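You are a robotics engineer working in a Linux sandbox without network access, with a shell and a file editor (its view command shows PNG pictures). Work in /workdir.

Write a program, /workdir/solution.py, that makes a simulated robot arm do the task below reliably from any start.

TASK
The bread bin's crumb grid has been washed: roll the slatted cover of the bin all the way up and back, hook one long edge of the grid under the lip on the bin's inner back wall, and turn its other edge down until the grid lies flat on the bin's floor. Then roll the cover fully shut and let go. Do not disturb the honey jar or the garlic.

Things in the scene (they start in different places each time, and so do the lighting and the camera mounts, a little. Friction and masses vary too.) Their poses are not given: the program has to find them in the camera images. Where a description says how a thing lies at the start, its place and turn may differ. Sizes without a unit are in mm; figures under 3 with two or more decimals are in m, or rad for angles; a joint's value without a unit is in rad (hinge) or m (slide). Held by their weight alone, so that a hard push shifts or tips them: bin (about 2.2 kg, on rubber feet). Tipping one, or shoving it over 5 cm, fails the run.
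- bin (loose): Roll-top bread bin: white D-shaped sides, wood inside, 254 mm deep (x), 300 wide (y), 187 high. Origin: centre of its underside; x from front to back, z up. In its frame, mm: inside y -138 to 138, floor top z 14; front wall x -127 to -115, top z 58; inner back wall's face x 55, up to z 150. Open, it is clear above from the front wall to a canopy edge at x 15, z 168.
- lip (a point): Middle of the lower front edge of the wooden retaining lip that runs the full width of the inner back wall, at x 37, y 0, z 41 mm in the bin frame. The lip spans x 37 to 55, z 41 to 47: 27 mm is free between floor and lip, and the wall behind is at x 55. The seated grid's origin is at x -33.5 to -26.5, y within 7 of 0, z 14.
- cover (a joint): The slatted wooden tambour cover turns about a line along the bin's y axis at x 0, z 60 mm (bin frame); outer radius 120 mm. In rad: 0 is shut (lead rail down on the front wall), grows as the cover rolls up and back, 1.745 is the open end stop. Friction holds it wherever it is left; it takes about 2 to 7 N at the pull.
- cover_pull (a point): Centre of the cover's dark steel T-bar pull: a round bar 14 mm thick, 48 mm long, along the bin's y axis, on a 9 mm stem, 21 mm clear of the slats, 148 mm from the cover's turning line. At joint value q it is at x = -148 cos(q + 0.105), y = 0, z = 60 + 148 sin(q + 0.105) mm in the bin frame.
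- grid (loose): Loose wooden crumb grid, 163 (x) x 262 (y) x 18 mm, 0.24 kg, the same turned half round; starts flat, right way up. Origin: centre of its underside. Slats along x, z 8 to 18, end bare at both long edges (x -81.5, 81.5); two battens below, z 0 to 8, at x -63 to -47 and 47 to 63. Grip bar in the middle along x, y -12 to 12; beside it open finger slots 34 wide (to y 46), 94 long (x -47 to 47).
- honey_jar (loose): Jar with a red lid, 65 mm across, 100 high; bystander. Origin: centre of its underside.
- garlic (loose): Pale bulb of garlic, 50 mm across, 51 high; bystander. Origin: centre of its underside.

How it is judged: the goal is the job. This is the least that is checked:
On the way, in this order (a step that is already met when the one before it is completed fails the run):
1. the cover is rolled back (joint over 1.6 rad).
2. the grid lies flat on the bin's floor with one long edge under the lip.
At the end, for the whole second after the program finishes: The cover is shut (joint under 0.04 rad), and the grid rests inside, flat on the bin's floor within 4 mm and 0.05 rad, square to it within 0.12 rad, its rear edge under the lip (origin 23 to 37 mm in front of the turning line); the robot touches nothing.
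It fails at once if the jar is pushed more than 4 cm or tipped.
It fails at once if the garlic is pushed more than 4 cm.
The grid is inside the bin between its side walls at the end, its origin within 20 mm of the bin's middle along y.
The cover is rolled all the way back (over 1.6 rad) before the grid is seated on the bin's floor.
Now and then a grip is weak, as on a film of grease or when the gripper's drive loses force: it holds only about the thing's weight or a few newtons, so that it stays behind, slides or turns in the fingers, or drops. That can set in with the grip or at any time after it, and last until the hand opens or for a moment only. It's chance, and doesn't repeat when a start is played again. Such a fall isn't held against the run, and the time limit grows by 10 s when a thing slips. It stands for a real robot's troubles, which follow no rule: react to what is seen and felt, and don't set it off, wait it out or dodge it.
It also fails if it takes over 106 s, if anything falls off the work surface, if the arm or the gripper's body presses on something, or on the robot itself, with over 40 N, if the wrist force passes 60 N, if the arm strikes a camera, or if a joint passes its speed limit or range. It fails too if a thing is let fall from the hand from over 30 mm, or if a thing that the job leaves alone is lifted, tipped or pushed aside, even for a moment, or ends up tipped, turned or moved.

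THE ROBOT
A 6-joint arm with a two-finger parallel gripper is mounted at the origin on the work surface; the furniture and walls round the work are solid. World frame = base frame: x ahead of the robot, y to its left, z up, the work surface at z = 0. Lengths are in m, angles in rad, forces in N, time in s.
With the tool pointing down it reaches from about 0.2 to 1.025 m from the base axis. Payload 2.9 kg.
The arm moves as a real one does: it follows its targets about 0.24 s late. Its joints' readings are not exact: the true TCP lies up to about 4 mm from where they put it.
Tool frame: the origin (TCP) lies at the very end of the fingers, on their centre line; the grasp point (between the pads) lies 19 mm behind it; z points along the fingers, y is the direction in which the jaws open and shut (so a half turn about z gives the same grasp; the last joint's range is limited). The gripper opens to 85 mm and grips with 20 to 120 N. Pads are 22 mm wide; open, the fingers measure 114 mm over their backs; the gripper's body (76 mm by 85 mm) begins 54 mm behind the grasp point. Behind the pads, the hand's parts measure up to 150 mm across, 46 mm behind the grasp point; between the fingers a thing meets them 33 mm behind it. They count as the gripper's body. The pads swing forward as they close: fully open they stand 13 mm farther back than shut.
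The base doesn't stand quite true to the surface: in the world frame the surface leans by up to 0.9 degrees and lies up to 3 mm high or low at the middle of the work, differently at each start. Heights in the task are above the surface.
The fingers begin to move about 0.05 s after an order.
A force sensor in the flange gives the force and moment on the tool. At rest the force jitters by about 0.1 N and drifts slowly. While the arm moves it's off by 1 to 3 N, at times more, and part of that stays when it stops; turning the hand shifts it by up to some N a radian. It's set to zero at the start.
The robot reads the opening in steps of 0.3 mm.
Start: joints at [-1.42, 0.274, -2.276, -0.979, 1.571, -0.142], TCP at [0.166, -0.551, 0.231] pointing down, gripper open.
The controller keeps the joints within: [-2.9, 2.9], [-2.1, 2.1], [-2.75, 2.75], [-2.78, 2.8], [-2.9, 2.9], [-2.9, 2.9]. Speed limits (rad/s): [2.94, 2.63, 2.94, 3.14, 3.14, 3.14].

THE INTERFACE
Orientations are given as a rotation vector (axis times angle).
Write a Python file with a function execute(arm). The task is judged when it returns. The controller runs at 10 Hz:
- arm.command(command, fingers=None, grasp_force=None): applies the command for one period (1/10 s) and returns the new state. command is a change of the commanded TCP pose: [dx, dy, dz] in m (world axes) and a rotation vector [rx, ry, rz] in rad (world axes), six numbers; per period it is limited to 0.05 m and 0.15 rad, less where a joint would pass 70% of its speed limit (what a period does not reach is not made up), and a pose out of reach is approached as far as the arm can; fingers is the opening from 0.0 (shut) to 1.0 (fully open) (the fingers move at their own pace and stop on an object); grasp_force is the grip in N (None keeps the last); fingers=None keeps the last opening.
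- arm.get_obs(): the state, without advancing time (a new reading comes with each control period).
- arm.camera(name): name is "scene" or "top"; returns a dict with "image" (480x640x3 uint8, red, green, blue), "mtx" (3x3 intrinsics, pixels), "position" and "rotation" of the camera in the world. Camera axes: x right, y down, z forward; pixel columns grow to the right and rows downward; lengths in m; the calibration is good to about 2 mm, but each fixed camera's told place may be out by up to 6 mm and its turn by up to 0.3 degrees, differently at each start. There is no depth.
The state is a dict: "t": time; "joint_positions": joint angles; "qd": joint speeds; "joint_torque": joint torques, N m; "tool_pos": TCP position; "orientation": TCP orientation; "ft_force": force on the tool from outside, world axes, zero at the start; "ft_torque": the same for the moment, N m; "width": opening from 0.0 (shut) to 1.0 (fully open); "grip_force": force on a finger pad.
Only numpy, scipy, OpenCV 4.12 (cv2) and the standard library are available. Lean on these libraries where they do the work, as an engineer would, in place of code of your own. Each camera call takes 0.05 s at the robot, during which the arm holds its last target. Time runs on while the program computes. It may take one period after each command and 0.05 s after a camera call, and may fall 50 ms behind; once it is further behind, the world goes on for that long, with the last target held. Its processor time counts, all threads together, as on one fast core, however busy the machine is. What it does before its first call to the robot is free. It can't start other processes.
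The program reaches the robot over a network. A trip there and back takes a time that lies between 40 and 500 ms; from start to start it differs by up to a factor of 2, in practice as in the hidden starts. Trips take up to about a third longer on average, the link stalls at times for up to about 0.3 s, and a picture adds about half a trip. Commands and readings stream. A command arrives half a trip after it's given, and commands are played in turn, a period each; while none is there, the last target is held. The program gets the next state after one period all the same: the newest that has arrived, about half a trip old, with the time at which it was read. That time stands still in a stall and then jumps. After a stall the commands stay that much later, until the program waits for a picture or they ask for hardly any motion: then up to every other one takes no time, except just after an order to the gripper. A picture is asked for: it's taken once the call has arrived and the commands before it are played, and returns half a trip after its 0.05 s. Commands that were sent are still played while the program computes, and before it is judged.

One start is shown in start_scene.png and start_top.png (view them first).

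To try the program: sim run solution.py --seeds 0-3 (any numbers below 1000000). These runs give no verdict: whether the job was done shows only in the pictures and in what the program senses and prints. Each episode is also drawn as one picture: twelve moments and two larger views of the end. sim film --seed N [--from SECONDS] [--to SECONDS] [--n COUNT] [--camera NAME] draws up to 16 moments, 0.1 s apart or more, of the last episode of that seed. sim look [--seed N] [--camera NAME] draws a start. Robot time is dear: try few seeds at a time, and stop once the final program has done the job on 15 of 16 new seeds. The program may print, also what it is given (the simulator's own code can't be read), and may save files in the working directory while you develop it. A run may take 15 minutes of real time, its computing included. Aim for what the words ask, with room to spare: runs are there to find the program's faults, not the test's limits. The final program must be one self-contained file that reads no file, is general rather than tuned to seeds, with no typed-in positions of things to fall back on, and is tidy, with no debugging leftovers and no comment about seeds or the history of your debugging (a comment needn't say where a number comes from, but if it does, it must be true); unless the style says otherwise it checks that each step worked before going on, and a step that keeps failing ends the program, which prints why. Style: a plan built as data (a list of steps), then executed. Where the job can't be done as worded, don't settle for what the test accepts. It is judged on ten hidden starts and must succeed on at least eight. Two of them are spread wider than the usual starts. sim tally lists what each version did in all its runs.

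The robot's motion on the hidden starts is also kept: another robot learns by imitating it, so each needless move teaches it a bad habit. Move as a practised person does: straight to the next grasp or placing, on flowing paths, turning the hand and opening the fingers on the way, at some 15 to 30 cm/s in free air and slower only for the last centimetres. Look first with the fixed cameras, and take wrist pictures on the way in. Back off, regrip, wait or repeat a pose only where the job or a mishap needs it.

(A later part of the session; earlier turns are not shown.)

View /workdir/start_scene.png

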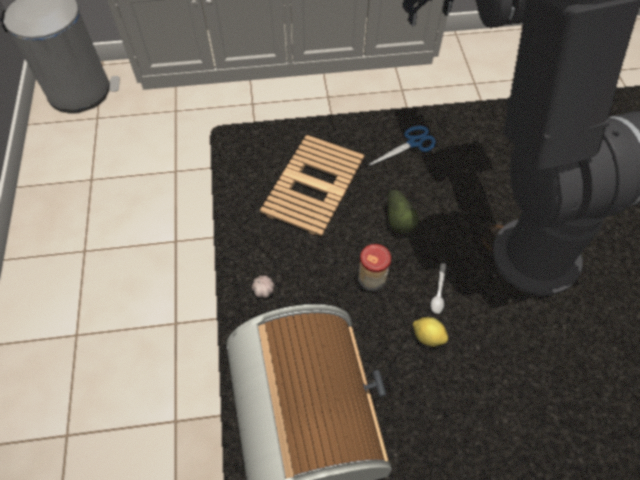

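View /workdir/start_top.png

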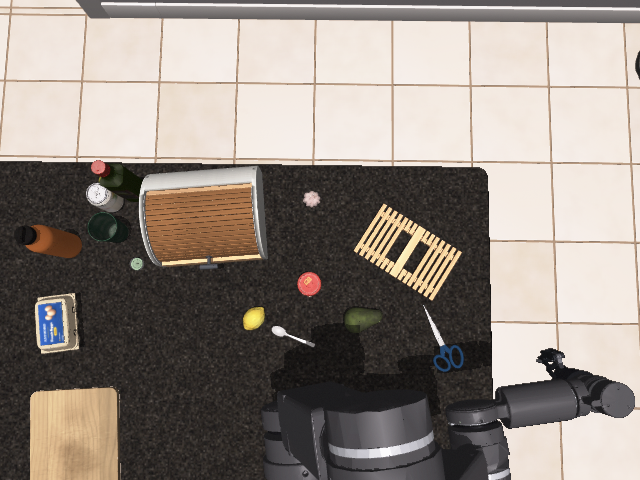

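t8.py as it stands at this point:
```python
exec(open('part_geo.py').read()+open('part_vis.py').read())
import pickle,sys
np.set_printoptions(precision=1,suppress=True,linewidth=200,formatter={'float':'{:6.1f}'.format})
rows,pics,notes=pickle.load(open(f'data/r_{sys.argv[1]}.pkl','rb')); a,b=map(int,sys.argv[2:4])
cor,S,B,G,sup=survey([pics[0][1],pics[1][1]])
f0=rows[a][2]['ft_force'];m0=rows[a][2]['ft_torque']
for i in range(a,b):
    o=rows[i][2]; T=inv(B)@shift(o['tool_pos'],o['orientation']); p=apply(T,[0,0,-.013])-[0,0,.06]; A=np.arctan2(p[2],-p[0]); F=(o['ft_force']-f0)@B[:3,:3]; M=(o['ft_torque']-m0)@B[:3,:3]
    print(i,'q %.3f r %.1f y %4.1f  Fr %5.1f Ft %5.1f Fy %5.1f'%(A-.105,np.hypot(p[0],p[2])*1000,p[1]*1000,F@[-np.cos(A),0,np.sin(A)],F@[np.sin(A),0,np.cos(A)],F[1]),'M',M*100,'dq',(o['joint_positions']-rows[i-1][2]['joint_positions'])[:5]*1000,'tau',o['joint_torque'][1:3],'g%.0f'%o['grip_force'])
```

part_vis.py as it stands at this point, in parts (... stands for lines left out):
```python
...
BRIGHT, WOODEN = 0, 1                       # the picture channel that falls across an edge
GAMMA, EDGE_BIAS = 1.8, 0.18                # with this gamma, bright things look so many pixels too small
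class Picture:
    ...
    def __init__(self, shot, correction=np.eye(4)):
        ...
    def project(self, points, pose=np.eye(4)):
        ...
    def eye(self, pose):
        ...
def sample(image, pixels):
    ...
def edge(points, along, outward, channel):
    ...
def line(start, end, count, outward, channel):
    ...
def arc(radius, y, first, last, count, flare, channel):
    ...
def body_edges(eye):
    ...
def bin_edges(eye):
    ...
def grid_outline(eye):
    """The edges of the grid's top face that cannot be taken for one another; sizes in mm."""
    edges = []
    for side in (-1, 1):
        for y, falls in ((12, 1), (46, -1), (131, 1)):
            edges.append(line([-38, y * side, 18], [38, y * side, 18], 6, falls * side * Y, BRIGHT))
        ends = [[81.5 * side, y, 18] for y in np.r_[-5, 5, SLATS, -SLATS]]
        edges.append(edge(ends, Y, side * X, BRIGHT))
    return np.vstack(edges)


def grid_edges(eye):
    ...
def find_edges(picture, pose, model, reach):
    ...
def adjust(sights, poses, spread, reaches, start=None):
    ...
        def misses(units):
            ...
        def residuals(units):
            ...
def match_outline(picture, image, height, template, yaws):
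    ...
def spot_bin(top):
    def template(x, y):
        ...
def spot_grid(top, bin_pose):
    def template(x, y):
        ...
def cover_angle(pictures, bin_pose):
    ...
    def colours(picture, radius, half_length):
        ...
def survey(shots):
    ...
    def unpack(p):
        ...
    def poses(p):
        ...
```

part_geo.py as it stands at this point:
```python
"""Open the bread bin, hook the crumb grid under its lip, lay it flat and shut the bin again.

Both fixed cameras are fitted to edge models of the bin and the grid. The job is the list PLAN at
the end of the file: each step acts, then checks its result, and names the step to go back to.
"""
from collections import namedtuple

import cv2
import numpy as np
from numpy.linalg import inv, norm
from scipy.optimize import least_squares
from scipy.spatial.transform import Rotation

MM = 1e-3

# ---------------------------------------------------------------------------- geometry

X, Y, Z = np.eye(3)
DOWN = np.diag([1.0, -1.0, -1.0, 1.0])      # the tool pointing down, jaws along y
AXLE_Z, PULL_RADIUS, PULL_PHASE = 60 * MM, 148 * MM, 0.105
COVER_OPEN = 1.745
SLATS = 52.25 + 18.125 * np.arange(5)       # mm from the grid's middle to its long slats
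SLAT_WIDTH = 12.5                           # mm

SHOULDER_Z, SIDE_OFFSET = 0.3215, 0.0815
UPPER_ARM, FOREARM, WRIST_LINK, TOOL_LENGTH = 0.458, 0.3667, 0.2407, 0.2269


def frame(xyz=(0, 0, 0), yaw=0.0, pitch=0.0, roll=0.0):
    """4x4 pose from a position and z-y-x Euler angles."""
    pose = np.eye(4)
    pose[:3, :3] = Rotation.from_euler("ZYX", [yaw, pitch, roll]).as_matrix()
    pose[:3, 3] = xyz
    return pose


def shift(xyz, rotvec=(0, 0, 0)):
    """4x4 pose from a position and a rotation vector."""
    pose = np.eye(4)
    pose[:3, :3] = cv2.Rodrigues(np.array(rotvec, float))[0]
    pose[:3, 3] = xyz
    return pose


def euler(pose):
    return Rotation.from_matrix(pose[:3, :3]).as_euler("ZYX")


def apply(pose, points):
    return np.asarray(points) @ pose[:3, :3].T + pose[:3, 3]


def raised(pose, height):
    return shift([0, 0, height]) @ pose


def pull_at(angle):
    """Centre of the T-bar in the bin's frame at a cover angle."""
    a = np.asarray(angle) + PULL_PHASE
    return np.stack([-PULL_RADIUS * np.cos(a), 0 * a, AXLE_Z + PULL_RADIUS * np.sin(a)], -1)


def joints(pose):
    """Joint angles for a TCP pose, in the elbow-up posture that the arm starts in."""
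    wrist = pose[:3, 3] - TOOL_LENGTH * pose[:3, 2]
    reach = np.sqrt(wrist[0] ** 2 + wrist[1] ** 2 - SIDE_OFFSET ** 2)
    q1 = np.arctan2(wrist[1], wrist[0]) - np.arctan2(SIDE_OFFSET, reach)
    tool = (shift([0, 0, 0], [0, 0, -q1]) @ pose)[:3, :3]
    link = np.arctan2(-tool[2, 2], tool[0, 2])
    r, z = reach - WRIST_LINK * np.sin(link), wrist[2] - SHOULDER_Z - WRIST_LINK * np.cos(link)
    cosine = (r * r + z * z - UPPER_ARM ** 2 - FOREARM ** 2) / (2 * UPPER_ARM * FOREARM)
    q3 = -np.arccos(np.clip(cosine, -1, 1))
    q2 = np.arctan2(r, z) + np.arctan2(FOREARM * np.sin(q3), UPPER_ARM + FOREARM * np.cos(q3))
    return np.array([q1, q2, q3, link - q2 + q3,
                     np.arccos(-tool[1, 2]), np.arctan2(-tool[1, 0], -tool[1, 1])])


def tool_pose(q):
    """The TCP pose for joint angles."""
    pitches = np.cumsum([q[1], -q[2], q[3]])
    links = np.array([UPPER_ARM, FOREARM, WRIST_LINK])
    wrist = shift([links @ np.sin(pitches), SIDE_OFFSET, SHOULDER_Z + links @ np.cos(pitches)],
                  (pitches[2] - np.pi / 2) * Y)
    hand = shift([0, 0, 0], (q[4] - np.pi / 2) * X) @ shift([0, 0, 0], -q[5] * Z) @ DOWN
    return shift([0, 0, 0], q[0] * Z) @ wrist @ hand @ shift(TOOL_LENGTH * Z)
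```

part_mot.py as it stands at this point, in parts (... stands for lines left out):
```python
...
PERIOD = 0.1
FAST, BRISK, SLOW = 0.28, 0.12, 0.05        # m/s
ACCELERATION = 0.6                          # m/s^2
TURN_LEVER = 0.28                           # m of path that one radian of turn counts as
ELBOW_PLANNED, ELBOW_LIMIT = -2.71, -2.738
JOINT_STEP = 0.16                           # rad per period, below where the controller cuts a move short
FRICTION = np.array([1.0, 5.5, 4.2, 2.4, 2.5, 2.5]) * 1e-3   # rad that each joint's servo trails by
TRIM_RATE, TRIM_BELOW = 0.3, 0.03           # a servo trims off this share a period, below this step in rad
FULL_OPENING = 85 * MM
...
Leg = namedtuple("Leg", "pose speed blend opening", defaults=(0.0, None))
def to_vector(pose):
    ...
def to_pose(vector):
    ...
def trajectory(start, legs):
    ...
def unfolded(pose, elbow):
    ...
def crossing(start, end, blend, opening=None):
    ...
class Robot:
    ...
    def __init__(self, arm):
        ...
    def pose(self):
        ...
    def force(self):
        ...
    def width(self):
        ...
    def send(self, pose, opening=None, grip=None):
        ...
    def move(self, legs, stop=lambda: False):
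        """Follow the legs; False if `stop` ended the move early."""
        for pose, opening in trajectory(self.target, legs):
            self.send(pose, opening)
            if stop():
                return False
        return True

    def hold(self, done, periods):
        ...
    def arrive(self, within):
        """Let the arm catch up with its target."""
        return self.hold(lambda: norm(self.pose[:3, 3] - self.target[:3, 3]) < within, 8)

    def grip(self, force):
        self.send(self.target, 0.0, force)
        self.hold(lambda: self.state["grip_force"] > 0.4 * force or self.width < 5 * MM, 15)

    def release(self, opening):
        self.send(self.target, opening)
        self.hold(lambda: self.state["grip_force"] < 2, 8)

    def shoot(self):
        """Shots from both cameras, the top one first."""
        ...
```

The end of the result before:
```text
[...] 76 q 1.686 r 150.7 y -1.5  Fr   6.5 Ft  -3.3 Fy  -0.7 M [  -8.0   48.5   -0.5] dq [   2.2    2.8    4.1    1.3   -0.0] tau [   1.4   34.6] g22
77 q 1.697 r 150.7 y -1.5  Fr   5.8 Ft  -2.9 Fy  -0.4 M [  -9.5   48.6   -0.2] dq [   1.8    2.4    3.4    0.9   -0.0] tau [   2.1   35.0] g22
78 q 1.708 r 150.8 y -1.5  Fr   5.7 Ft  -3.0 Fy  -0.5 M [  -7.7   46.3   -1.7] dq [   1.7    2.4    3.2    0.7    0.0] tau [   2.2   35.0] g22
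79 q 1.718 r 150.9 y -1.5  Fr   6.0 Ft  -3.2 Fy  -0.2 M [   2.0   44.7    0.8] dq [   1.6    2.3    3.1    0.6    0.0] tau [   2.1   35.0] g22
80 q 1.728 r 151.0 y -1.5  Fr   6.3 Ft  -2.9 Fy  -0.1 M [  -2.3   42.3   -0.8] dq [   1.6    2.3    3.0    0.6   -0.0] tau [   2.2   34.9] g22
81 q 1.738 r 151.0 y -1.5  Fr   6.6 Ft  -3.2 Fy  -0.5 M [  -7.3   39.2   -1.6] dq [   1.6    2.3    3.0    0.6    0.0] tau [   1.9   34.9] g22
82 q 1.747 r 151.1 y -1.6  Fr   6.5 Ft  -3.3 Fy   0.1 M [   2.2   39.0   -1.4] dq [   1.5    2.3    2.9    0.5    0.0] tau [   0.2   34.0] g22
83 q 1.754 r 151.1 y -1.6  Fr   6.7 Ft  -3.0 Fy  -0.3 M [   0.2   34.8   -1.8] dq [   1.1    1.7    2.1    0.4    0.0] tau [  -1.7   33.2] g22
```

```bash
cd /workdir; python3 - <<'E'
s=open('part_vis.py').read()
s=s.replace("""        edges.append(edge(ends, Y, side * X, BRIGHT))
""","""        edges.append(edge(ends, Y, side * X, BRIGHT))
        edges.append(edge([[47 * side, y, 18] for y in (-37, -20.5, 20.5, 37)], Y, -side * X, BRIGHT))
""")
s+='''def refine(pictures, pose, model, spread, reaches):
    """Fit one thing's pose near a guess: the pose and its edge support."""
    p, support = adjust([(picture, model) for picture in pictures],
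                        lambda p: [pose @ shift(p[:3], p[3:])] * len(pictures), spread, reaches)
    return pose @ shift(p[:3], p[3:]), sum(support)


def refine_bin(pictures, pose):
    """The bin's pose after it may have slid, or None."""
    for nudge in 25 * MM * np.array([0 * X, X, -X, Y, -Y, X + Y, X - Y, Y - X, -X - Y]):
        found, support = refine(pictures, pose @ shift(nudge), body_edges,
                                [0.01, 0.01, 1e-5, 1e-5, 1e-5, 0.03], (6, 3, 1.5))
        if support > 90:
            return found
    return None


def refine_grid(pictures, pose, spread):
    """The grid's pose near a guess, and its edge support."""
    fits = [refine(pictures, pose, grid_edges, spread, (2, 1.5))]
    pose, _ = refine(pictures, pose, grid_outline, spread, (5, 3))
    fits.append(refine(pictures, pose, grid_edges, spread, (2, 1.5)))
    return max(fits, key=lambda fit: fit[1])


def search_grid(pictures, pose, spread):
    """Look widely round a guess for the grid's stripes: the best pose and its edge support."""
    gaps = (SLATS[:-1] + SLATS[1:]) / 2
    pairs = [((x, y + 9 * k), (x, y)) for x in (-73, -30, 30, 73) for y in gaps for k in (-1, 1)]
    pairs += [((x, wood), (x, beside)) for x in (-35, 35) for wood, beside in ((6, 17), (52, 41), (125, 137))]
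    pairs += [((s * wood, y), (s * beside, y)) for s in (-1, 1)
              for wood, beside, y in ((75, 88, 4), (75, 88, SLATS[1]), (75, 88, SLATS[3]), (54, 40, 37))]
    points = MM * np.array([[x, side * y, 18] for side in (-1, 1) for pair in pairs for x, y in pair])
    random = np.random.default_rng(0)
    best = np.zeros((1, 6))
    for count, width in ((12000, 1.0), (50, 0.35), (50, 0.15), (50, 0.06)):
        tries = (best[:, None] + width * np.asarray(spread) * random.normal(size=(len(best), count, 6))).reshape(-1, 6)
        placed = points @ Rotation.from_rotvec(-tries[:, 3:]).as_matrix() + tries[:, None, :3]
        score = 0
        for picture in pictures:
            shade = sample(picture.channels[BRIGHT], picture.project(placed, pose))
            score += np.tanh(4 * (shade[:, ::2] - shade[:, 1::2]) / (shade[:, ::2] + shade[:, 1::2] + 40)).sum(1)
        best = tries[np.argsort(-score)[:60]]
    fits = [refine_grid(pictures, pose @ shift(p[:3], p[3:]), [0.01] * 3 + [0.1] * 3) for p in best[:30:10]]
    return max(fits, key=lambda fit: fit[1])


def tail_angle(pictures, bin_pose):
    """The angle of a nearly shut cover, from the pale canopy that shows behind its tail, or None."""
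    angles = np.arange(1.7, 1.98, 0.002)[:, None]
    points = np.stack(np.broadcast_arrays(-0.12 * np.cos(angles), np.linspace(-0.12, 0.12, 60),
                                          AXLE_Z + 0.12 * np.sin(angles)), -1)
    profile = sum(np.median(sample(picture.rgb[..., 1].copy(), picture.project(points, bin_pose)), 1)
                  for picture in pictures)
    rise = profile[30:] - profile[:-30]
    if rise.max() < 0.08 * profile.mean():
        return None
    return np.average(angles[15:-15, 0], weights=(rise - 0.7 * rise.max()).clip(0)) - COVER_SPAN


'''
open('part_vis.py','w').write(s)
s=open('part_geo.py').read()
s=s.replace("COVER_OPEN = 1.745\n","COVER_OPEN = 1.745\nCOVER_SPAN = 1.8                            # rad from the cover's lead edge to its tail\n")
open('part_geo.py','w').write(s)
s=open('part_mot.py').read()
s=s.replace('''            if stop():
                return False
        return True
''','''            if stop():
                self.send(self.pose)
                return False
        return True
''')
s=s.replace('''    def release(self, opening):''','''    def jolt(self, limit):
        """A test for a quick change of force; the sensor's slow drift does not set it off."""
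        recent = deque([self.force], maxlen=6)

        def test():
            recent.append(self.force)
            return norm(recent[-1] - recent[0]) > limit
        return test

    def release(self, opening):''')
open('part_mot.py','w').write(s)
E
sed -i 's/^from collections import namedtuple/from collections import Counter, deque, namedtuple/' part_geo.py
cat > part_job.py <<'E'
# ---------------------------------------------------------------------------- the job

PULL_OPENING, PULL_GRIP = 70 * MM, 20
PULL_DEPTH = 13 * MM                        # how far the TCP goes past the bar's centre
PULL_ROLLING = 3 * MM                       # the bar rolls between the pads, so they start behind it
GRID_OPENING, GRID_GRIP = 44 * MM, 40
GRID_LEAN = 0.25                            # the hand leans to the front, clear of the canopy
TRAVEL_Z, CARRY_Z = 0.24, 0.25              # TCP heights that clear the bin, empty and with the grid
WRIST_LINK_Z = 0.163                        # the wrist link's joint stays above this, clear of the jar
VIEWPOINT = frame([0.37, 0, 0.33]) @ DOWN   # an arm posture that hides little from the cameras
ATTEMPTS = 3

# The grid's way in: x and z of its rear top edge in the bin (mm), its tilt, the speed, the rounding.
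Station = namedtuple("Station", "x z tilt speed blend")
ABOVE_BIN = Station(-25, 240, 0.20, FAST, 0.0)
WAY_IN = [Station(0, 150, 0.34, 0.18, 0.04),
          Station(24, 62, 0.38, 0.15, 0.02),
          Station(29, 33, 0.36, SLOW, 0.008),
          Station(48, 32, 0.27, SLOW, 0.003),
          Station(51.5, 32, 0.20, SLOW, 0.005),
          Station(51.5, 33.5, 0.0, 0.08, 0.0)]


class Mishap(Exception):
    """A step did not work; the job can be picked up again after a fresh look."""


class GiveUp(Exception):
    """The job cannot be finished."""


class Job:
    """The robot and what is known about the scene."""

    def __init__(self, arm):
        self.robot = Robot(arm)
        self.corrections = self.surface = self.bin = self.cover = None
        self.grid = None                    # where the grid lies, or lay before it was taken
        self.grid_home = None               # a clear place for it on the counter
        self.held = None                    # the TCP in the grid's frame, while it is in the hand
        self.seated = False

    def pictures(self, shots=None):
        return [Picture(shot, c) for shot, c in zip(shots or self.robot.shoot(), self.corrections)]

    def find_bin(self, pictures):
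        pose = refine_bin(pictures, self.bin)
        if pose is None:
            raise Mishap("the bin is not where it was")
        self.bin = pose

    def has_grid(self):
        return 17 * MM < self.robot.width < 30 * MM

    def has_pull(self):
        return 42 * MM < self.robot.width < 54 * MM

    def pull_hand(self, angle, ahead=0.0):
        """The hand on the bar's two ends, leaning sideways if the bin is too near for the elbow."""
        def hand(q, roll):
            return self.bin @ frame(pull_at(q) + ahead * X, roll=roll) @ DOWN @ shift(PULL_DEPTH * Z)

        for roll in -np.sign(self.bin[1, 3]) * np.arange(0, 0.5, 0.02):
            if min(joints(hand(q, roll))[2] for q in (0, 0.25, 0.5)) > ELBOW_PLANNED:
                return [hand(q, roll) for q in np.atleast_1d(angle)]
        raise GiveUp("the pull is too near the base to be reached")

    def grid_hand(self, x, z, tilt):
        """The hand that holds the grid's rear top edge at (x, z) mm in the bin."""
        return self.bin @ frame([x * MM, 0, z * MM], pitch=tilt) @ shift([-81.5 * MM, 0, -18 * MM]) @ self.held

    def station_leg(self, station):
        """The leg to a station; high up, the grid is tilted more if the elbow needs it."""
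        for extra in np.arange(0, 0.3 if station.z > 50 else 0.01, 0.02):
            hand = self.grid_hand(station.x, station.z, station.tilt + extra)
            if joints(hand)[2] > ELBOW_PLANNED:
                break
        return Leg(hand, station.speed, station.blend)

    def way_out(self, grid):
        """Legs that take the held grid from a pose in the bin back along the way in."""
        x, _, z = apply(inv(self.bin) @ grid, [81.5 * MM, 0, 18 * MM]) / MM
        hooked = z < 45 and x > 30
        stations = [s for s in WAY_IN[3::-1] if s.z > z + 10 or hooked and s.x < x]
        return [self.station_leg(s) for s in stations + [ABOVE_BIN]]

    def in_bin(self, pose):
        x, y, z = (inv(self.bin) @ pose)[:3, 3]
        return abs(x) < 0.14 and abs(y) < 0.05 and z < 0.19

    def lies_seated(self, grid):
        local = inv(self.bin) @ grid
        return bool(np.all(abs(local[:3, 3] - [-30 * MM, 0, 14 * MM]) < np.array([10, 12, 7]) * MM) and
                    np.all(abs(euler(local)) < 0.08))

    def facing_bin(self, grid):
        """Of the grid's two equal turns, the one nearer to the bin's."""
        return grid if grid[:3, 0] @ self.bin[:3, 0] >= 0 else grid @ frame(yaw=np.pi)


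def at_height(pose, z):
    return raised(pose, z - pose[2, 3])


def approach(robot, hand, opening, slow_zone):
    """Rise clear of the bin, cross over with the fingers opening, and come down to `hand`."""
    start, legs = robot.target, []
    above = unfolded(at_height(hand, max(TRAVEL_Z, hand[2, 3] + 0.035)), ELBOW_PLANNED)
    if start[2, 3] < TRAVEL_Z - 0.02:
        start = at_height(start, TRAVEL_Z)
        legs.append(Leg(start, FAST, 0.5 * (TRAVEL_Z - robot.target[2, 3])))
    legs += crossing(start, above, 0.1, opening)
    legs += [Leg(raised(hand, slow_zone), FAST, 0.01), Leg(hand, SLOW)]
    if not robot.move(legs, robot.jolt(12)):
        raise Mishap("the hand met something on its way")


def look_over(job):
    shots = job.robot.shoot()
    job.corrections, job.surface, bin_pose, grid, support = survey(shots)
    cover = cover_angle(job.pictures(shots), bin_pose)
    if support[0] < 80 or support[1] < 90 or cover is None:
        raise Mishap("the bin, its pull or the grid does not show clearly")
    job.bin, job.cover = bin_pose, max(cover, 0.0)
    job.grid = job.grid_home = job.facing_bin(grid)


def pinch_pull(job):
    job.robot.grip(PULL_GRIP)
    if not job.has_pull():
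        raise Mishap("the fingers missed the pull")


def roll_cover(job, near, beyond, ahead):
    """Roll the cover briskly to `near`, creep on until its stop is felt, and let go."""
    robot = job.robot
    a = beyond + PULL_PHASE
    way = np.sign(beyond - near)
    onward = way * job.bin[:3, :3] @ [np.sin(a), 0, np.cos(a)]
    angles = np.linspace(job.cover, near, 16)[1:] if way * (near - job.cover) > 0 else []
    legs = [Leg(hand, 0.1, 0.02) for hand in job.pull_hand(angles, ahead)]
    legs.append(Leg(job.pull_hand(beyond, ahead)[0], 0.011))
    near_place = job.pull_hand(near, ahead)[0][:3, 3]
    efforts = []

    def stopped():
        if (robot.pose[:3, 3] - near_place) @ onward > -8 * MM:
            efforts.append(-robot.force @ onward)
        return not job.has_pull() or len(efforts) > 2 and efforts[-1] > min(efforts) + 4.5

    if robot.move(legs, stopped):
        robot.hold(stopped, 4)
    if not job.has_pull():
        raise Mishap("the pull slipped out of the fingers")
    robot.release(PULL_OPENING)


def reach_pull(job):
    approach(job.robot, job.pull_hand(job.cover, -PULL_ROLLING)[0], PULL_OPENING, 0.012)
    job.robot.arrive(4 * MM)


def roll_open(job):
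    pinch_pull(job)
    roll_cover(job, 1.70, 1.88, -PULL_ROLLING)
    job.cover = COVER_OPEN


def grid_grasp(grid):
    """The TCP in the grid's frame: at its middle, or further forward where the hand can lean less."""
    for lean in np.arange(GRID_LEAN, -0.1, -0.02):
        held = frame([-4 * MM - 0.127 * min(GRID_LEAN - lean, 0.18), 0, 7.5 * MM], pitch=-lean) @ DOWN
        if wrist_link_height(grid @ held) > WRIST_LINK_Z:
            break
    return held


def reach_grid(job):
    """Bring the fingers into the grid's slots; while the arm settles, check the cover."""
    approach(job.robot, job.grid @ grid_grasp(job.grid), GRID_OPENING, 0.018)
    pictures = job.pictures()
    job.find_bin(pictures)
    if not job.in_bin(job.grid):
        job.cover = cover_angle(pictures, job.bin)
        if job.cover is None or job.cover < 1.68:
            raise Mishap("the cover is not rolled all the way back")


def carry_grid(job):
    robot = job.robot
    robot.grip(GRID_GRIP)
    if not job.has_grid():
        raise Mishap("the fingers missed the grid's bar")
    job.held = grid_grasp(job.grid)
    if job.in_bin(job.grid):
        legs = job.way_out(job.grid)
    else:
        lifted = unfolded(at_height(robot.target, CARRY_Z), ELBOW_PLANNED)
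        legs = [Leg(lifted, FAST, 0.12)] + crossing(lifted, job.station_leg(ABOVE_BIN).pose, 0.0)
    jolt = robot.jolt(12)
    robot.move(legs, lambda: not job.has_grid() or robot.pose[2, 3] > 0.1 and jolt())
    if not job.has_grid():
        raise Mishap("the grid slipped out of the fingers")


def sight_grid(job):
    """Measure how the held grid stands to the bin, which cancels the arm's and the cameras' errors."""
    robot = job.robot
    robot.arrive(8 * MM)
    pictures = job.pictures()
    job.find_bin(pictures)
    expected = robot.pose @ inv(job.held)
    grid, support = refine_grid(pictures, expected, [5 * MM] * 3 + [0.01, 0.03, 0.01])
    print('sight', support, np.round(1000 * (inv(expected) @ grid)[:3, 3], 1), np.round(euler(inv(expected) @ grid), 3))  # DEV
    if support < 120:
        grid, support = search_grid(pictures, expected, [0.01, 0.003, 0.005, 0.01, 0.25, 0.01])
    job.held = inv(grid) @ robot.pose
    body_corner = apply(inv(job.bin) @ job.grid_hand(*WAY_IN[3][:3]), [38 * MM, 0, -0.127])
    if support < 120 or body_corner[0] > 14 * MM or wrist_link_height(job.grid_hand(*WAY_IN[-1][:3])) < 0.15:
        job.held = None
        raise Mishap("the grid has turned in the fingers")


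def lay_grid(job):
    robot = job.robot
    free = robot.force

    def upset():
        return not job.has_grid() or norm(robot.force - free) > 13

    if not robot.move([job.station_leg(station) for station in WAY_IN], upset):
        raise Mishap("the grid caught on the bin" if job.has_grid() else "the grid slipped out of the fingers")
    robot.arrive(2 * MM)
    robot.release(GRID_OPENING)
    job.grid, job.held = robot.pose @ inv(job.held), None


def reach_pull_again(job):
    """Bring the fingers to the pull; while the arm settles, check that the grid is seated."""
    approach(job.robot, job.pull_hand(job.cover, PULL_ROLLING)[0], PULL_OPENING, 0.008)
    if job.seated:
        job.robot.arrive(4 * MM)
        return
    grid, support = refine_grid(job.pictures(), job.grid, [3 * MM, 5 * MM, 8 * MM, 0.02, 0.08, 0.02])
    print('seat', support, np.round(1000 * (inv(job.bin) @ grid)[:3, 3], 1), np.round(euler(inv(job.bin) @ grid), 3))  # DEV
    job.seated = support > 50 and job.lies_seated(grid)
    if not job.seated:
        raise Mishap("the grid does not lie flat in the bin")


def roll_shut(job):
    pinch_pull(job)
    roll_cover(job, 0.05, -0.1, PULL_ROLLING)


def withdraw(job):
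    robot = job.robot
    robot.move([Leg(unfolded(raised(robot.target, 0.07), ELBOW_PLANNED), FAST)])
    pictures = job.pictures()
    job.find_bin(pictures)
    job.cover = tail_angle(pictures, job.bin)
    print('tail', job.cover)  # DEV
    if job.cover is None or job.cover > 0.025:
        raise Mishap("the cover is not shut")


def put_grid_back(job):
    """Lower a badly held grid on to its clear place, where the counter turns it flat."""
    robot = job.robot
    hand = job.grid_home @ grid_grasp(job.grid_home)
    start, above = (at_height(pose, CARRY_Z + 0.06) for pose in (robot.target, hand))
    robot.move([Leg(start, FAST, 0.03), *crossing(start, above, 0.08), Leg(raised(hand, 0.1), FAST)],
               lambda: not job.has_grid())
    robot.send(robot.target, grip=PULL_GRIP)
    free = robot.force
    robot.move([Leg(hand, 0.04)], lambda: not job.has_grid() or norm(robot.force - free) > 15)
    robot.arrive(3 * MM)


def find_grid(job, pictures):
    """Find the grid after it was lost: on the counter or in the bin, flat or propped up."""
    x, y, yaw = spot_grid(pictures[0], job.bin)
    spotted = job.surface @ frame([x, y, 0], yaw)
    grid, support = refine_grid(pictures, spotted, [0.01, 0.01, 0.005, 0.03, 0.03, 0.1])
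    for guess, spread in ((job.bin @ frame([-0.04, 0, 0.04], pitch=0.2), [0.02, 0.005, 0.02, 0.03, 0.25, 0.03]),
                          (raised(spotted, 0.03), [0.015, 0.015, 0.025, 0.25, 0.25, 0.1])):
        if support < 200:
            grid, support = max((grid, support), search_grid(pictures, guess, spread), key=lambda fit: fit[1])
    print('found', support, np.round(1000 * (inv(job.bin) @ grid)[:3, 3], 1), np.round(euler(inv(job.bin) @ grid), 3))  # DEV
    if support < 100:
        raise GiveUp("the grid cannot be found")
    if (inv(job.surface) @ grid)[2, 3] < -5 * MM or grid[2, 2] < 0.7:
        raise GiveUp("the grid lies upside down or too steeply to be taken")
    job.grid = job.facing_bin(grid)
    job.seated = job.lies_seated(job.grid)


def recover(job):
    """Get clear after a mishap and bring what is known up to date."""
    robot = job.robot
    robot.hold(lambda: False, 3)
    if job.bin is None:
        return
    if job.has_grid() and robot.opening == 0:
        if job.held is not None:
            robot.move(job.way_out(robot.pose @ inv(job.held)), lambda: not job.has_grid())
            if job.has_grid():
                return
        else:
            put_grid_back(job)
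    job.held = None
    robot.release(PULL_OPENING if job.has_pull() else max(robot.opening, GRID_OPENING))
    clear = unfolded(at_height(robot.target, max(robot.target[2, 3], CARRY_Z + 0.03)), ELBOW_PLANNED)
    robot.move([Leg(clear, 0.2, 0.05), *crossing(clear, VIEWPOINT, 0.0)])
    robot.arrive(0.01)
    pictures = job.pictures()
    job.bin = refine_bin(pictures, job.bin)
    job.cover = None if job.bin is None else cover_angle(pictures, job.bin)
    if job.cover is None:
        raise GiveUp("the bin or its pull cannot be found")
    if not job.seated:
        find_grid(job, pictures)


def unseen(job):
    return job.bin is None


def cover_in_the_way(job):
    return not job.seated and job.cover < 1.68


def grid_lies_loose(job):
    return not job.seated and job.held is None


def grid_is_held(job):
    return job.held is not None


def always(job):
    return True


Step = namedtuple("Step", "name action needed")
PLAN = [
    Step("look over the counter", look_over, unseen),
    Step("reach for the pull", reach_pull, cover_in_the_way),
    Step("roll the cover open", roll_open, cover_in_the_way),
    Step("reach for the grid", reach_grid, grid_lies_loose),
    Step("carry the grid over the bin", carry_grid, grid_lies_loose),
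    Step("sight the grid against the bin", sight_grid, grid_is_held),
    Step("hook the grid under the lip and lay it flat", lay_grid, grid_is_held),
    Step("reach for the pull again", reach_pull_again, always),
    Step("roll the cover shut", roll_shut, always),
    Step("let go and check the cover", withdraw, always),
]


def execute(arm):
    job = Job(arm)
    failures = Counter()
    try:
        while True:
            try:
                for step in PLAN:
                    if step.needed(job):
                        step.action(job)
                        arm.notes.append((len(arm.rows), step.name)); print('.', step.name, round(job.robot.state['t'], 1), job.cover, np.round(job.bin[:2, 3], 4))  # DEV
                print("Done: the grid is seated and the cover is shut.")
                return
            except Mishap as mishap:
                print(f"{job.robot.state['t']:.1f} s, {step.name}: {mishap}")
                failures[step.name] += 1
                if failures[step.name] == ATTEMPTS:
                    raise GiveUp(f"'{step.name}' failed {ATTEMPTS} times") from None
                recover(job)
    except GiveUp as reason:
        print(f"Giving up: {reason}.")
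E
cat >> part_geo.py <<'E'
def wrist_link_height(pose):
    """Height of the fourth joint, which dips when the hand leans toward the base."""
    q = joints(pose)
    return SHOULDER_Z + UPPER_ARM * np.cos(q[1]) + FOREARM * np.cos(q[1] - q[2])


E
cat > build.sh <<'E'
cd /workdir; cat part_geo.py part_vis.py part_mot.py part_job.py > /tmp/all.py; grep -v '# DEV' /tmp/all.py > solution.py; cat /tmp/all.py logw.py > run_dev.py
E
sh build.sh; time sim run run_dev.py --seeds 0-1
```

```text
seed 0: stopped at 30.35 s: the force at the wrist passed 60 N (30.35 s, 0.28 s of it while the program computed)
  peaks (forces smoothed over 0.04 s; joint_speed as a share of its limit): {'wrist_N': 60.12, 'joint_speed': 0.44}
  printed:
    . look over the counter 0.4 0.3678771007127411 [0.46   0.2904]
    . reach for the pull 5.6 0.3678771007127411 [0.46   0.2904]
    . roll the cover open 9.8 1.745 [0.46   0.2904]
    . reach for the grid 13.7 1.7428211533272686 [0.4605 0.2912]
    . carry the grid over the bin 17.3 1.7428211533272686 [0.4605 0.2912]
    sight 192 [ 2.5 -0.2 -0. ] [ 0.001 -0.011 -0.007]
    . sight the grid against the bin 18.1 1.7428211533272686 [0.4606 0.2913]
    . hook the grid under the lip and lay it flat 22.5 1.7428211533272686 [0.4606 0.2913]
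    seat 101 [-30.4   0.6  16.3] [ 0.001 -0.01  -0.   ]
    . reach for the pull again 25.0 1.7428211533272686 [0.4606 0.2913]
    TAG 3223771
seed 1: ran (34.59 s, 0.41 s of it while the program computed)
  peaks (forces smoothed over 0.04 s; joint_speed as a share of its limit): {'wrist_N': 55.78, 'joint_speed': 0.35}
  printed:
    . look over the counter 0.4 0.03110898603136435 [ 0.534  -0.3055]
    . reach for the pull 4.1 0.03110898603136435 [ 0.534  -0.3055]
    . roll the cover open 10.0 1.745 [ 0.534  -0.3055]
    . reach for the grid 14.7 1.7403569064571633 [ 0.5405 -0.3027]
    . carry the grid over the bin 18.8 1.7403569064571633 [ 0.5405 -0.3027]
    sight 169 [ 0.8  4.9 -2.6] [ 0.005 -0.006  0.003]
    . sight the grid against the bin 19.6 1.7403569064571633 [ 0.5407 -0.3027]
    . hook the grid under the lip and lay it flat 24.0 1.7403569064571633 [ 0.5407 -0.3027]
    seat 91 [-32.   -1.9  12.2] [-0.005  0.002  0.007]
    . reach for the pull again 26.6 1.7403569064571633 [ 0.5407 -0.3027]
    . roll the cover shut 32.0 1.7403569064571633 [ 0.5407 -0.3027]
    tail 0.00811802525703409
    . let go and check the cover 33.2 0.00811802525703409 [ 0.5393 -0.298 ]
    Done: the grid is seated and the cover is shut.
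    TAG 3392015
seed 0 drawn, picture: /workdir/pics/film_33_0.png
seed 1 drawn, picture: /workdir/pics/film_33_1.png
2 run

real	0m40.332s
user	0m0.028s
sys	0m0.004s
```

```bash
cd /workdir; python3 - <<'E'
s=open('t8.py').read()
s=s.replace("a,b=map(int,sys.argv[2:4])","N=dict((n,i) for i,n in notes); a=N[sys.argv[2]]; b=min(a+int(sys.argv[3]),len(rows))")
s=s.replace("'M',M*100,'dq',(o['joint_positions']-rows[i-1][2]['joint_positions'])[:5]*1000,'tau',o['joint_torque'][1:3],","'t%.2f'%o['t'],rows[i][1],'w%.1f'%(o['width']*85),")
open('t8.py','w').write(s)
E
python3 t8.py 3223771 "reach for the pull again" 70; python3 t8.py 3392015 "reach for the pull again" 58; python3 t8.py 3392015 "reach for the pull" 62
```

```text
228 q 1.761 r 149.0 y  0.1  Fr   0.0 Ft   0.0 Fy   0.0 t25.06 0.0 w70.1 g0
229 q 1.762 r 148.7 y  0.1  Fr  -0.2 Ft   0.0 Fy  -0.1 t25.16 None w68.6 g0
230 q 1.762 r 148.5 y  0.0  Fr  -0.5 Ft   0.1 Fy  -0.0 t25.27 None w53.4 g0
231 q 1.761 r 148.9 y  0.6  Fr   2.4 Ft   0.0 Fy   4.2 t25.37 None w47.2 g24
232 q 1.761 r 148.8 y  0.6  Fr   2.5 Ft   0.4 Fy   4.1 t25.47 None w47.2 g24
233 q 1.761 r 148.9 y  0.6  Fr   2.2 Ft   0.5 Fy   4.0 t25.57 None w47.2 g24
234 q 1.761 r 148.9 y  0.6  Fr   2.3 Ft   0.4 Fy   4.2 t25.66 None w47.2 g24
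235 q 1.757 r 149.0 y  0.5  Fr  -7.5 Ft   6.2 Fy   9.5 t25.76 None w47.2 g23
236 q 1.724 r 148.7 y  0.1  Fr   2.7 Ft   7.3 Fy  14.1 t25.86 None w47.2 g24
237 q 1.668 r 148.5 y  0.2  Fr   3.9 Ft   7.6 Fy  10.7 t25.97 None w47.2 g24
238 q 1.609 r 148.2 y  0.3  Fr  10.0 Ft   6.8 Fy   7.8 t26.07 None w47.2 g24
239 q 1.552 r 147.8 y  0.3  Fr  13.1 Ft   7.8 Fy   4.6 t26.16 None w47.2 g25
240 q 1.490 r 147.4 y  0.4  Fr  16.9 Ft   7.4 Fy   4.6 t26.26 None w47.2 g25
241 q 1.420 r 146.9 y  0.5  Fr  22.5 Ft   7.0 Fy   1.8 t26.37 None w47.2 g26
242 q 1.360 r 146.4 y  0.5  Fr  24.5 Ft   7.0 Fy   1.0 t26.46 None w47.2 g26
243 q 1.289 r 145.5 y  0.6  Fr  40.3 Ft   6.5 Fy  -4.1 t26.57 None w47.2 g28
244 q 1.222 r 144.7 y  0.7  Fr  36.9 Ft   6.6 Fy  -3.8 t26.67 None w47.2 g28
245 q 1.156 r 144.6 y  0.5  Fr   8.1 Ft   6.6 Fy   6.1 t26.76 None w47.2 g26
246 q 1.085 r 144.9 y  0.2  Fr  -5.4 Ft   5.6 Fy   7.8 t26.86 None w47.2 g25
247 q 1.046 r 145.0 y  0.2  Fr  -4.5 Ft   6.0 Fy   7.3 t26.92 None w47.2 g25
248 q 1.046 r 145.0 y  0.2  Fr  -4.5 Ft   6.0 Fy   7.3 t26.92 None w47.2 g25
249 q 0.889 r 144.7 y  0.3  Fr  16.3 Ft   5.5 Fy   4.7 t27.17 None w47.2 g27
250 q 0.858 r 144.6 y  0.3  Fr  14.4 Ft   5.6 Fy   4.3 t27.26 None w47.2 g27
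251 q 0.841 r 144.8 y  0.5  Fr   0.8 Ft   5.9 Fy  -4.2 t27.37 None w47.2 g26
252 q 0.812 r 144.7 y  0.5  Fr   8.3 Ft   6.3 Fy  -6.2 t27.46 None w47.2 g26
253 q 0.750 r 144.4 y  0.5  Fr  21.8 Ft   6.1 Fy  -6.4 t27.57 None w47.2 g27
254 q 0.682 r 144.1 y  0.5  Fr  25.6 Ft   6.1 Fy  -6.7 t27.67 None w47.2 g28
255 q 0.613 r 143.7 y  0.5  Fr  23.8 Ft   6.1 Fy  -5.1 t27.77 None w47.2 g28
256 q 0.543 r 143.4 y  0.5  Fr  24.6 Ft   5.9 Fy  -5.4 t27.87 None w47.2 g28
257 q 0.479 r 143.2 y  0.5  Fr  22.2 Ft   5.7 Fy  -4.1 t27.96 None w47.2 g28
258 q 0.410 r 142.9 y  0.5  Fr  20.3 Ft   6.1 Fy  -2.8 t28.06 None w47.2 g28
259 q 0.335 r 142.7 y  0.5  Fr  18.9 Ft   5.6 Fy  -1.5 t28.17 None w47.2 g28
260 q 0.271 r 142.6 y  0.5  Fr  21.5 Ft   5.1 Fy  -1.0 t28.26 None w47.2 g28
261 q 0.196 r 142.5 y  0.5  Fr  19.4 Ft   5.8 Fy   0.6 t28.37 None w47.2 g28
262 q 0.128 r 142.3 y  0.5  Fr  21.6 Ft   4.6 Fy  -1.3 t28.47 None w47.2 g28
263 q 0.076 r 142.3 y  0.5  Fr  16.6 Ft   4.3 Fy   0.1 t28.57 None w47.2 g28
264 q 0.049 r 142.3 y  0.5  Fr  17.0 Ft   4.5 Fy  -1.2 t28.67 None w47.2 g28
265 q 0.039 r 142.2 y  0.6  Fr  16.6 Ft   4.8 Fy  -5.8 t28.76 None w47.2 g28
266 q 0.033 r 141.9 y  0.9  Fr  16.6 Ft   4.7 Fy  -6.4 t28.86 None w47.2 g28
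267 q 0.027 r 141.9 y  0.9  Fr  17.2 Ft   4.9 Fy  -6.8 t28.96 None w47.2 g28
268 q 0.020 r 141.9 y  0.9  Fr  12.1 Ft   4.7 Fy  -2.7 t29.07 None w47.2 g28
269 q 0.014 r 141.9 y  0.9  Fr  10.9 Ft   4.4 Fy  -1.1 t29.17 None w47.2 g28
270 q 0.007 r 142.0 y  0.8  Fr  10.8 Ft   4.3 Fy   0.6 t29.26 None w47.2 g28
271 q -0.000 r 142.0 y  0.8  Fr   9.0 Ft   4.5 Fy   2.5 t29.37 None w47.2 g28
272 q -0.007 r 142.0 y  0.8  Fr   7.9 Ft   4.4 Fy   4.8 t29.47 None w47.2 g28
273 q -0.014 r 142.1 y  0.7  Fr   6.4 Ft   3.8 Fy   7.0 t29.56 None w47.2 g28
274 q -0.021 r 142.1 y  0.7  Fr   4.4 Ft   3.5 Fy   9.7 t29.67 None w47.2 g28
275 q -0.028 r 142.2 y  0.7  Fr   2.8 Ft   3.8 Fy  12.6 t29.77 None w47.2 g28
276 q -0.035 r 142.2 y  0.6  Fr   0.3 Ft   3.9 Fy  12.4 t29.86 None w47.2 g28
277 q -0.042 r 142.3 y  0.4  Fr  -1.3 Ft   3.6 Fy  12.4 t29.96 None w47.2 g28
278 q -0.050 r 142.4 y  0.2  Fr  -3.2 Ft   3.6 Fy  11.7 t30.07 None w47.2 g28
279 q -0.053 r 142.4 y  0.3  Fr   8.0 Ft  28.3 Fy   2.3 t30.15 None w47.2 g30
280 q -0.053 r 142.4 y  0.3  Fr   8.0 Ft  28.3 Fy   2.3 t30.15 0.823529411764706 w47.2 g30
242 q 1.804 r 151.3 y  1.0  Fr   0.0 Ft   0.0 Fy   0.0 t26.71 0.0 w70.1 g0
243 q 1.804 r 151.0 y  1.1  Fr   0.1 Ft   0.3 Fy  -0.2 t26.81 None w69.6 g0
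244 q 1.804 r 150.8 y  1.1  Fr   0.1 Ft   0.3 Fy  -0.1 t26.91 None w55.7 g0
245 q 1.802 r 151.7 y -0.0  Fr  17.1 Ft  -8.4 Fy   6.5 t27.01 None w47.2 g23
246 q 1.802 r 151.7 y -0.0  Fr  16.8 Ft  -8.5 Fy   6.0 t27.11 None w47.2 g23
247 q 1.802 r 151.7 y -0.0  Fr  16.6 Ft  -8.4 Fy   6.0 t27.21 None w47.2 g23
248 q 1.802 r 151.7 y -0.0  Fr  16.7 Ft  -8.3 Fy   6.0 t27.31 None w47.2 g23
249 q 1.799 r 151.7 y  0.3  Fr  11.7 Ft   5.6 Fy -10.1 t27.41 None w47.2 g22
250 q 1.772 r 151.4 y  0.8  Fr  12.6 Ft   6.6 Fy -14.3 t27.51 None w47.2 g22
251 q 1.722 r 150.8 y  0.8  Fr  16.2 Ft   7.0 Fy -13.6 t27.61 None w47.2 g23
252 q 1.664 r 149.9 y  0.8  Fr  20.8 Ft   6.3 Fy -12.4 t27.71 None w47.2 g23
253 q 1.603 r 148.9 y  0.8  Fr  25.3 Ft   5.1 Fy -11.1 t27.81 None w47.2 g24
254 q 1.540 r 147.8 y  0.9  Fr  27.3 Ft   5.3 Fy -10.2 t27.91 None w47.2 g25
255 q 1.474 r 146.7 y  0.9  Fr  29.6 Ft   5.7 Fy -10.3 t28.01 None w47.2 g25
256 q 1.408 r 145.6 y  0.9  Fr  28.5 Ft   6.4 Fy  -9.7 t28.11 None w47.2 g25
257 q 1.339 r 144.4 y  1.0  Fr  28.8 Ft   5.7 Fy -10.1 t28.21 None w47.2 g26
258 q 1.271 r 143.1 y  0.9  Fr  38.5 Ft   4.6 Fy  -8.5 t28.31 None w47.2 g27
259 q 1.200 r 141.5 y  1.0  Fr  36.6 Ft   4.3 Fy -10.2 t28.41 None w47.2 g27
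260 q 1.128 r 140.8 y  1.2  Fr  14.5 Ft   7.1 Fy -18.0 t28.51 None w47.2 g26
261 q 1.057 r 140.7 y  2.3  Fr  -0.6 Ft   6.5 Fy  -8.9 t28.61 None w47.2 g25
262 q 0.990 r 140.7 y  3.0  Fr  -1.0 Ft   5.7 Fy  -8.4 t28.71 None w47.2 g25
263 q 0.924 r 140.4 y  2.9  Fr   6.3 Ft   6.6 Fy  -3.5 t28.81 None w47.2 g25
264 q 0.857 r 140.1 y  2.9  Fr  12.6 Ft   5.8 Fy  -0.9 t28.91 None w47.2 g26
265 q 0.788 r 139.6 y  2.9  Fr  15.8 Ft   6.6 Fy   1.1 t29.01 None w47.2 g26
266 q 0.718 r 139.1 y  2.9  Fr  18.1 Ft   5.6 Fy   1.5 t29.11 None w47.2 g27
267 q 0.648 r 138.6 y  2.9  Fr  21.0 Ft   4.7 Fy   1.4 t29.21 None w47.2 g27
268 q 0.576 r 138.1 y  2.9  Fr  22.5 Ft   4.9 Fy  -0.3 t29.31 None w47.2 g27
269 q 0.504 r 137.7 y  2.9  Fr  19.5 Ft   5.2 Fy  -0.1 t29.41 None w47.2 g27
270 q 0.432 r 137.3 y  2.9  Fr  18.9 Ft   4.9 Fy  -1.1 t29.51 None w47.2 g27
271 q 0.360 r 136.9 y  2.9  Fr  18.5 Ft   5.2 Fy  -2.9 t29.61 None w47.2 g27
272 q 0.287 r 136.7 y  2.9  Fr  17.9 Ft   5.5 Fy  -3.6 t29.71 None w47.2 g27
273 q 0.215 r 136.5 y  2.9  Fr  16.6 Ft   4.5 Fy  -4.6 t29.81 None w47.2 g26
274 q 0.146 r 136.3 y  3.1  Fr  12.0 Ft   4.3 Fy  -7.5 t29.91 None w47.2 g26
275 q 0.091 r 136.2 y  3.4  Fr   7.9 Ft   4.2 Fy  -8.3 t30.01 None w47.2 g25
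276 q 0.061 r 136.2 y  3.5  Fr   9.1 Ft   4.1 Fy  -8.0 t30.11 None w47.2 g25
277 q 0.048 r 136.3 y  3.4  Fr   8.5 Ft   3.6 Fy  -5.6 t30.21 None w47.2 g25
278 q 0.040 r 136.3 y  3.4  Fr  10.0 Ft   4.0 Fy  -4.8 t30.31 None w47.2 g25
279 q 0.033 r 136.3 y  3.4  Fr  10.6 Ft   4.1 Fy  -4.0 t30.41 None w47.2 g25
280 q 0.025 r 136.3 y  3.4  Fr  11.0 Ft   4.1 Fy  -4.0 t30.51 None w47.2 g25
281 q 0.017 r 136.3 y  3.3  Fr  11.5 Ft   4.3 Fy  -3.9 t30.61 None w47.2 g25
282 q 0.009 r 136.3 y  3.3  Fr  11.6 Ft   4.2 Fy  -4.4 t30.71 None w47.2 g25
283 q 0.002 r 136.3 y  3.4  Fr  11.1 Ft   4.3 Fy  -5.5 t30.81 None w47.2 g25
284 q -0.006 r 136.3 y  3.4  Fr  11.2 Ft   4.2 Fy  -6.7 t30.91 None w47.2 g25
285 q -0.014 r 136.3 y  3.4  Fr   9.1 Ft   3.9 Fy  -6.6 t31.01 None w47.2 g25
286 q -0.022 r 136.3 y  3.5  Fr   7.5 Ft   3.4 Fy  -8.0 t31.11 None w47.2 g25
287 q -0.029 r 136.3 y  3.5  Fr   7.4 Ft   3.8 Fy  -8.8 t31.21 None w47.2 g25
288 q -0.037 r 136.3 y  3.7  Fr   5.4 Ft   3.7 Fy  -8.6 t31.31 None w47.2 g25
289 q -0.045 r 136.3 y  3.8  Fr   3.8 Ft   3.9 Fy  -9.3 t31.41 None w47.2 g25
290 q -0.053 r 136.4 y  3.9  Fr   2.8 Ft   5.8 Fy  -8.7 t31.51 None w47.2 g25
291 q -0.056 r 136.2 y  3.7  Fr  14.8 Ft  32.9 Fy   5.8 t31.61 None w47.2 g27
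292 q -0.060 r 136.1 y  3.5  Fr  17.5 Ft  47.8 Fy  14.4 t31.71 None w47.2 g28
293 q -0.064 r 135.9 y  3.4  Fr  11.0 Ft  51.2 Fy  16.6 t31.81 0.823529411764706 w47.2 g28
294 q -0.067 r 135.9 y  3.5  Fr  -2.9 Ft   7.3 Fy   6.8 t31.91 None w47.8 g4
295 q -0.074 r 136.8 y  4.9  Fr   0.0 Ft   0.0 Fy  -0.2 t32.01 None w61.6 g0
296 q -0.077 r 137.8 y  6.5  Fr  -0.2 Ft  -0.4 Fy   0.2 t32.11 None w69.8 g0
297 q -0.064 r 137.6 y  6.0  Fr   0.1 Ft  -0.1 Fy   0.1 t32.21 None w70.1 g0
298 q -0.054 r 137.4 y  5.7  Fr  -0.2 Ft  -0.1 Fy   0.2 t32.31 None w70.1 g0
299 q -0.042 r 137.6 y  5.7  Fr  -0.3 Ft  -0.7 Fy   0.8 t32.41 None w70.1 g0
34 q 0.032 r 151.2 y  0.4  Fr   0.0 Ft   0.0 Fy   0.0 t4.23 0.0 w70.1 g0
35 q 0.034 r 150.8 y -0.2  Fr   0.1 Ft   0.1 Fy   0.3 t4.33 None w69.6 g0
36 q 0.035 r 150.6 y -0.6  Fr   0.2 Ft  -0.1 Fy   0.4 t4.43 None w55.7 g0
37 q 0.036 r 150.8 y -1.2  Fr   1.5 Ft   1.4 Fy   1.9 t4.53 None w47.0 g26
38 q 0.036 r 150.8 y -1.2  Fr   0.7 Ft   1.9 Fy   0.1 t4.63 None w47.0 g26
39 q 0.035 r 150.8 y -1.1  Fr   0.3 Ft   1.9 Fy  -1.5 t4.73 None w47.0 g26
40 q 0.035 r 150.8 y -1.1  Fr   0.3 Ft   1.9 Fy  -1.5 t4.83 None w47.0 g26
41 q 0.035 r 151.2 y -0.4  Fr  -5.4 Ft  -5.1 Fy  -4.7 t4.93 None w47.0 g25
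42 q 0.060 r 151.9 y  0.3  Fr  -3.4 Ft  -5.8 Fy  -5.2 t5.03 None w47.0 g25
43 q 0.110 r 152.1 y  0.5  Fr   3.3 Ft  -6.6 Fy  -3.1 t5.13 None w47.0 g25
44 q 0.170 r 152.0 y  0.5  Fr   6.5 Ft  -7.1 Fy   0.3 t5.23 None w47.0 g25
45 q 0.234 r 151.7 y  0.5  Fr   7.4 Ft  -7.1 Fy   0.6 t5.33 None w47.0 g25
46 q 0.298 r 151.4 y  0.5  Fr   6.1 Ft  -7.3 Fy   0.5 t5.43 None w47.0 g25
47 q 0.363 r 151.1 y  0.4  Fr   5.1 Ft  -5.9 Fy   1.2 t5.53 None w47.0 g25
48 q 0.428 r 150.7 y  0.3  Fr   5.1 Ft  -5.8 Fy   2.0 t5.63 None w47.0 g25
49 q 0.493 r 150.4 y  0.2  Fr   6.5 Ft  -5.9 Fy   2.4 t5.73 None w47.0 g25
50 q 0.558 r 150.1 y  0.0  Fr   6.8 Ft  -5.8 Fy   1.8 t5.83 None w47.0 g25
51 q 0.624 r 149.7 y -0.1  Fr   7.0 Ft  -5.8 Fy   1.9 t5.93 None w47.0 g25
52 q 0.689 r 149.3 y -0.3  Fr   9.9 Ft  -5.6 Fy   0.9 t6.03 None w47.0 g25
53 q 0.755 r 148.9 y -0.4  Fr  10.8 Ft  -5.9 Fy   2.5 t6.13 None w47.0 g26
54 q 0.821 r 148.4 y -0.6  Fr  13.4 Ft  -6.1 Fy   2.6 t6.23 None w47.0 g26
55 q 0.887 r 148.0 y -0.9  Fr  18.1 Ft  -7.3 Fy   3.3 t6.33 None w47.0 g26
56 q 0.954 r 147.5 y -1.1  Fr  23.1 Ft  -6.0 Fy   5.0 t6.43 None w47.0 g27
57 q 1.020 r 146.8 y -1.5  Fr  35.8 Ft  -7.7 Fy   7.4 t6.53 None w47.0 g27
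58 q 1.088 r 146.2 y -1.8  Fr  42.7 Ft  -7.8 Fy  13.2 t6.63 None w47.0 g27
59 q 1.159 r 146.4 y -1.8  Fr  22.3 Ft  -5.9 Fy   6.9 t6.73 None w47.0 g25
60 q 1.227 r 147.2 y -1.6  Fr   2.2 Ft  -5.3 Fy  -0.6 t6.83 None w47.0 g24
61 q 1.296 r 147.8 y -1.7  Fr  10.6 Ft  -5.6 Fy   5.0 t6.93 None w47.0 g24
62 q 1.366 r 148.3 y -1.9  Fr  12.2 Ft  -5.0 Fy   7.0 t7.03 None w47.0 g24
63 q 1.434 r 148.8 y -2.0  Fr  14.2 Ft  -5.2 Fy   9.7 t7.13 None w47.0 g24
64 q 1.503 r 149.2 y -2.0  Fr  14.8 Ft  -5.3 Fy   8.2 t7.23 None w47.0 g24
65 q 1.570 r 149.7 y -2.1  Fr  19.0 Ft  -5.3 Fy  10.4 t7.33 None w47.0 g24
66 q 1.629 r 150.1 y -2.2  Fr  21.2 Ft  -4.9 Fy  11.2 t7.43 None w47.0 g24
67 q 1.667 r 150.3 y -2.2  Fr  20.0 Ft  -4.4 Fy  10.3 t7.53 None w47.0 g24
68 q 1.688 r 150.5 y -2.2  Fr  21.2 Ft  -4.7 Fy   9.0 t7.63 None w47.0 g24
69 q 1.700 r 150.6 y -2.2  Fr  20.3 Ft  -4.7 Fy   8.3 t7.73 None w47.0 g24
70 q 1.708 r 150.6 y -2.2  Fr  20.0 Ft  -4.7 Fy   8.2 t7.83 None w47.0 g24
71 q 1.717 r 150.7 y -2.2  Fr  20.6 Ft  -4.7 Fy   8.4 t7.93 None w47.0 g24
72 q 1.724 r 150.7 y -2.3  Fr  20.8 Ft  -4.6 Fy   8.6 t8.03 None w47.0 g24
73 q 1.732 r 150.8 y -2.3  Fr  19.5 Ft  -3.7 Fy   8.8 t8.13 None w47.0 g24
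74 q 1.739 r 150.8 y -2.3  Fr  20.9 Ft  -4.5 Fy   9.7 t8.23 None w47.0 g24
75 q 1.747 r 150.8 y -2.3  Fr  20.1 Ft  -4.7 Fy   8.8 t8.33 None w47.0 g24
76 q 1.754 r 150.9 y -2.3  Fr  21.3 Ft  -4.7 Fy  10.0 t8.43 None w47.0 g24
77 q 1.761 r 151.0 y -2.3  Fr  19.2 Ft  -5.0 Fy   9.0 t8.53 None w47.0 g24
78 q 1.769 r 151.0 y -2.3  Fr  22.0 Ft  -5.1 Fy  10.2 t8.63 None w47.0 g24
79 q 1.776 r 151.0 y -2.3  Fr  20.9 Ft  -4.6 Fy   9.4 t8.73 None w47.0 g24
80 q 1.783 r 151.1 y -2.4  Fr  23.1 Ft  -5.1 Fy  10.1 t8.83 None w47.0 g25
81 q 1.791 r 151.1 y -2.3  Fr  21.6 Ft  -4.9 Fy   8.0 t8.93 None w47.0 g24
82 q 1.798 r 151.2 y -2.3  Fr  22.0 Ft  -4.6 Fy   8.5 t9.03 None w47.0 g25
83 q 1.806 r 151.2 y -2.3  Fr  22.3 Ft  -4.9 Fy   8.2 t9.13 None w47.0 g25
84 q 1.813 r 151.3 y -2.4  Fr  23.0 Ft  -4.7 Fy   8.8 t9.23 None w47.0 g25
85 q 1.820 r 151.3 y -2.3  Fr  22.4 Ft  -4.7 Fy   8.0 t9.33 None w47.0 g25
86 q 1.827 r 151.4 y -2.4  Fr  21.9 Ft  -4.7 Fy   8.9 t9.43 None w47.0 g25
87 q 1.834 r 151.4 y -2.4  Fr  21.5 Ft  -4.8 Fy   8.2 t9.53 None w47.0 g25
88 q 1.841 r 151.5 y -2.4  Fr  23.9 Ft  -4.7 Fy   8.0 t9.63 None w47.0 g25
89 q 1.846 r 151.4 y -2.4  Fr  25.1 Ft -18.9 Fy  10.9 t9.73 None w47.0 g25
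90 q 1.849 r 151.4 y -2.6  Fr  27.9 Ft -27.9 Fy  14.5 t9.83 0.823529411764706 w47.0 g25
91 q 1.850 r 151.2 y -2.5  Fr   8.9 Ft  -7.9 Fy   7.5 t9.93 None w47.5 g7
92 q 1.851 r 149.2 y -1.9  Fr  -0.2 Ft  -0.1 Fy   0.3 t10.03 None w61.4 g0
93 q 1.852 r 147.9 y -1.6  Fr   0.4 Ft  -0.1 Fy   0.0 t10.13 None w69.8 g0
94 q 1.853 r 147.1 y -1.2  Fr   0.4 Ft  -0.1 Fy  -0.1 t10.23 None w70.1 g0
95 q 1.855 r 146.7 y -0.6  Fr   0.1 Ft   0.2 Fy   0.0 t10.33 None w70.1 g0
```

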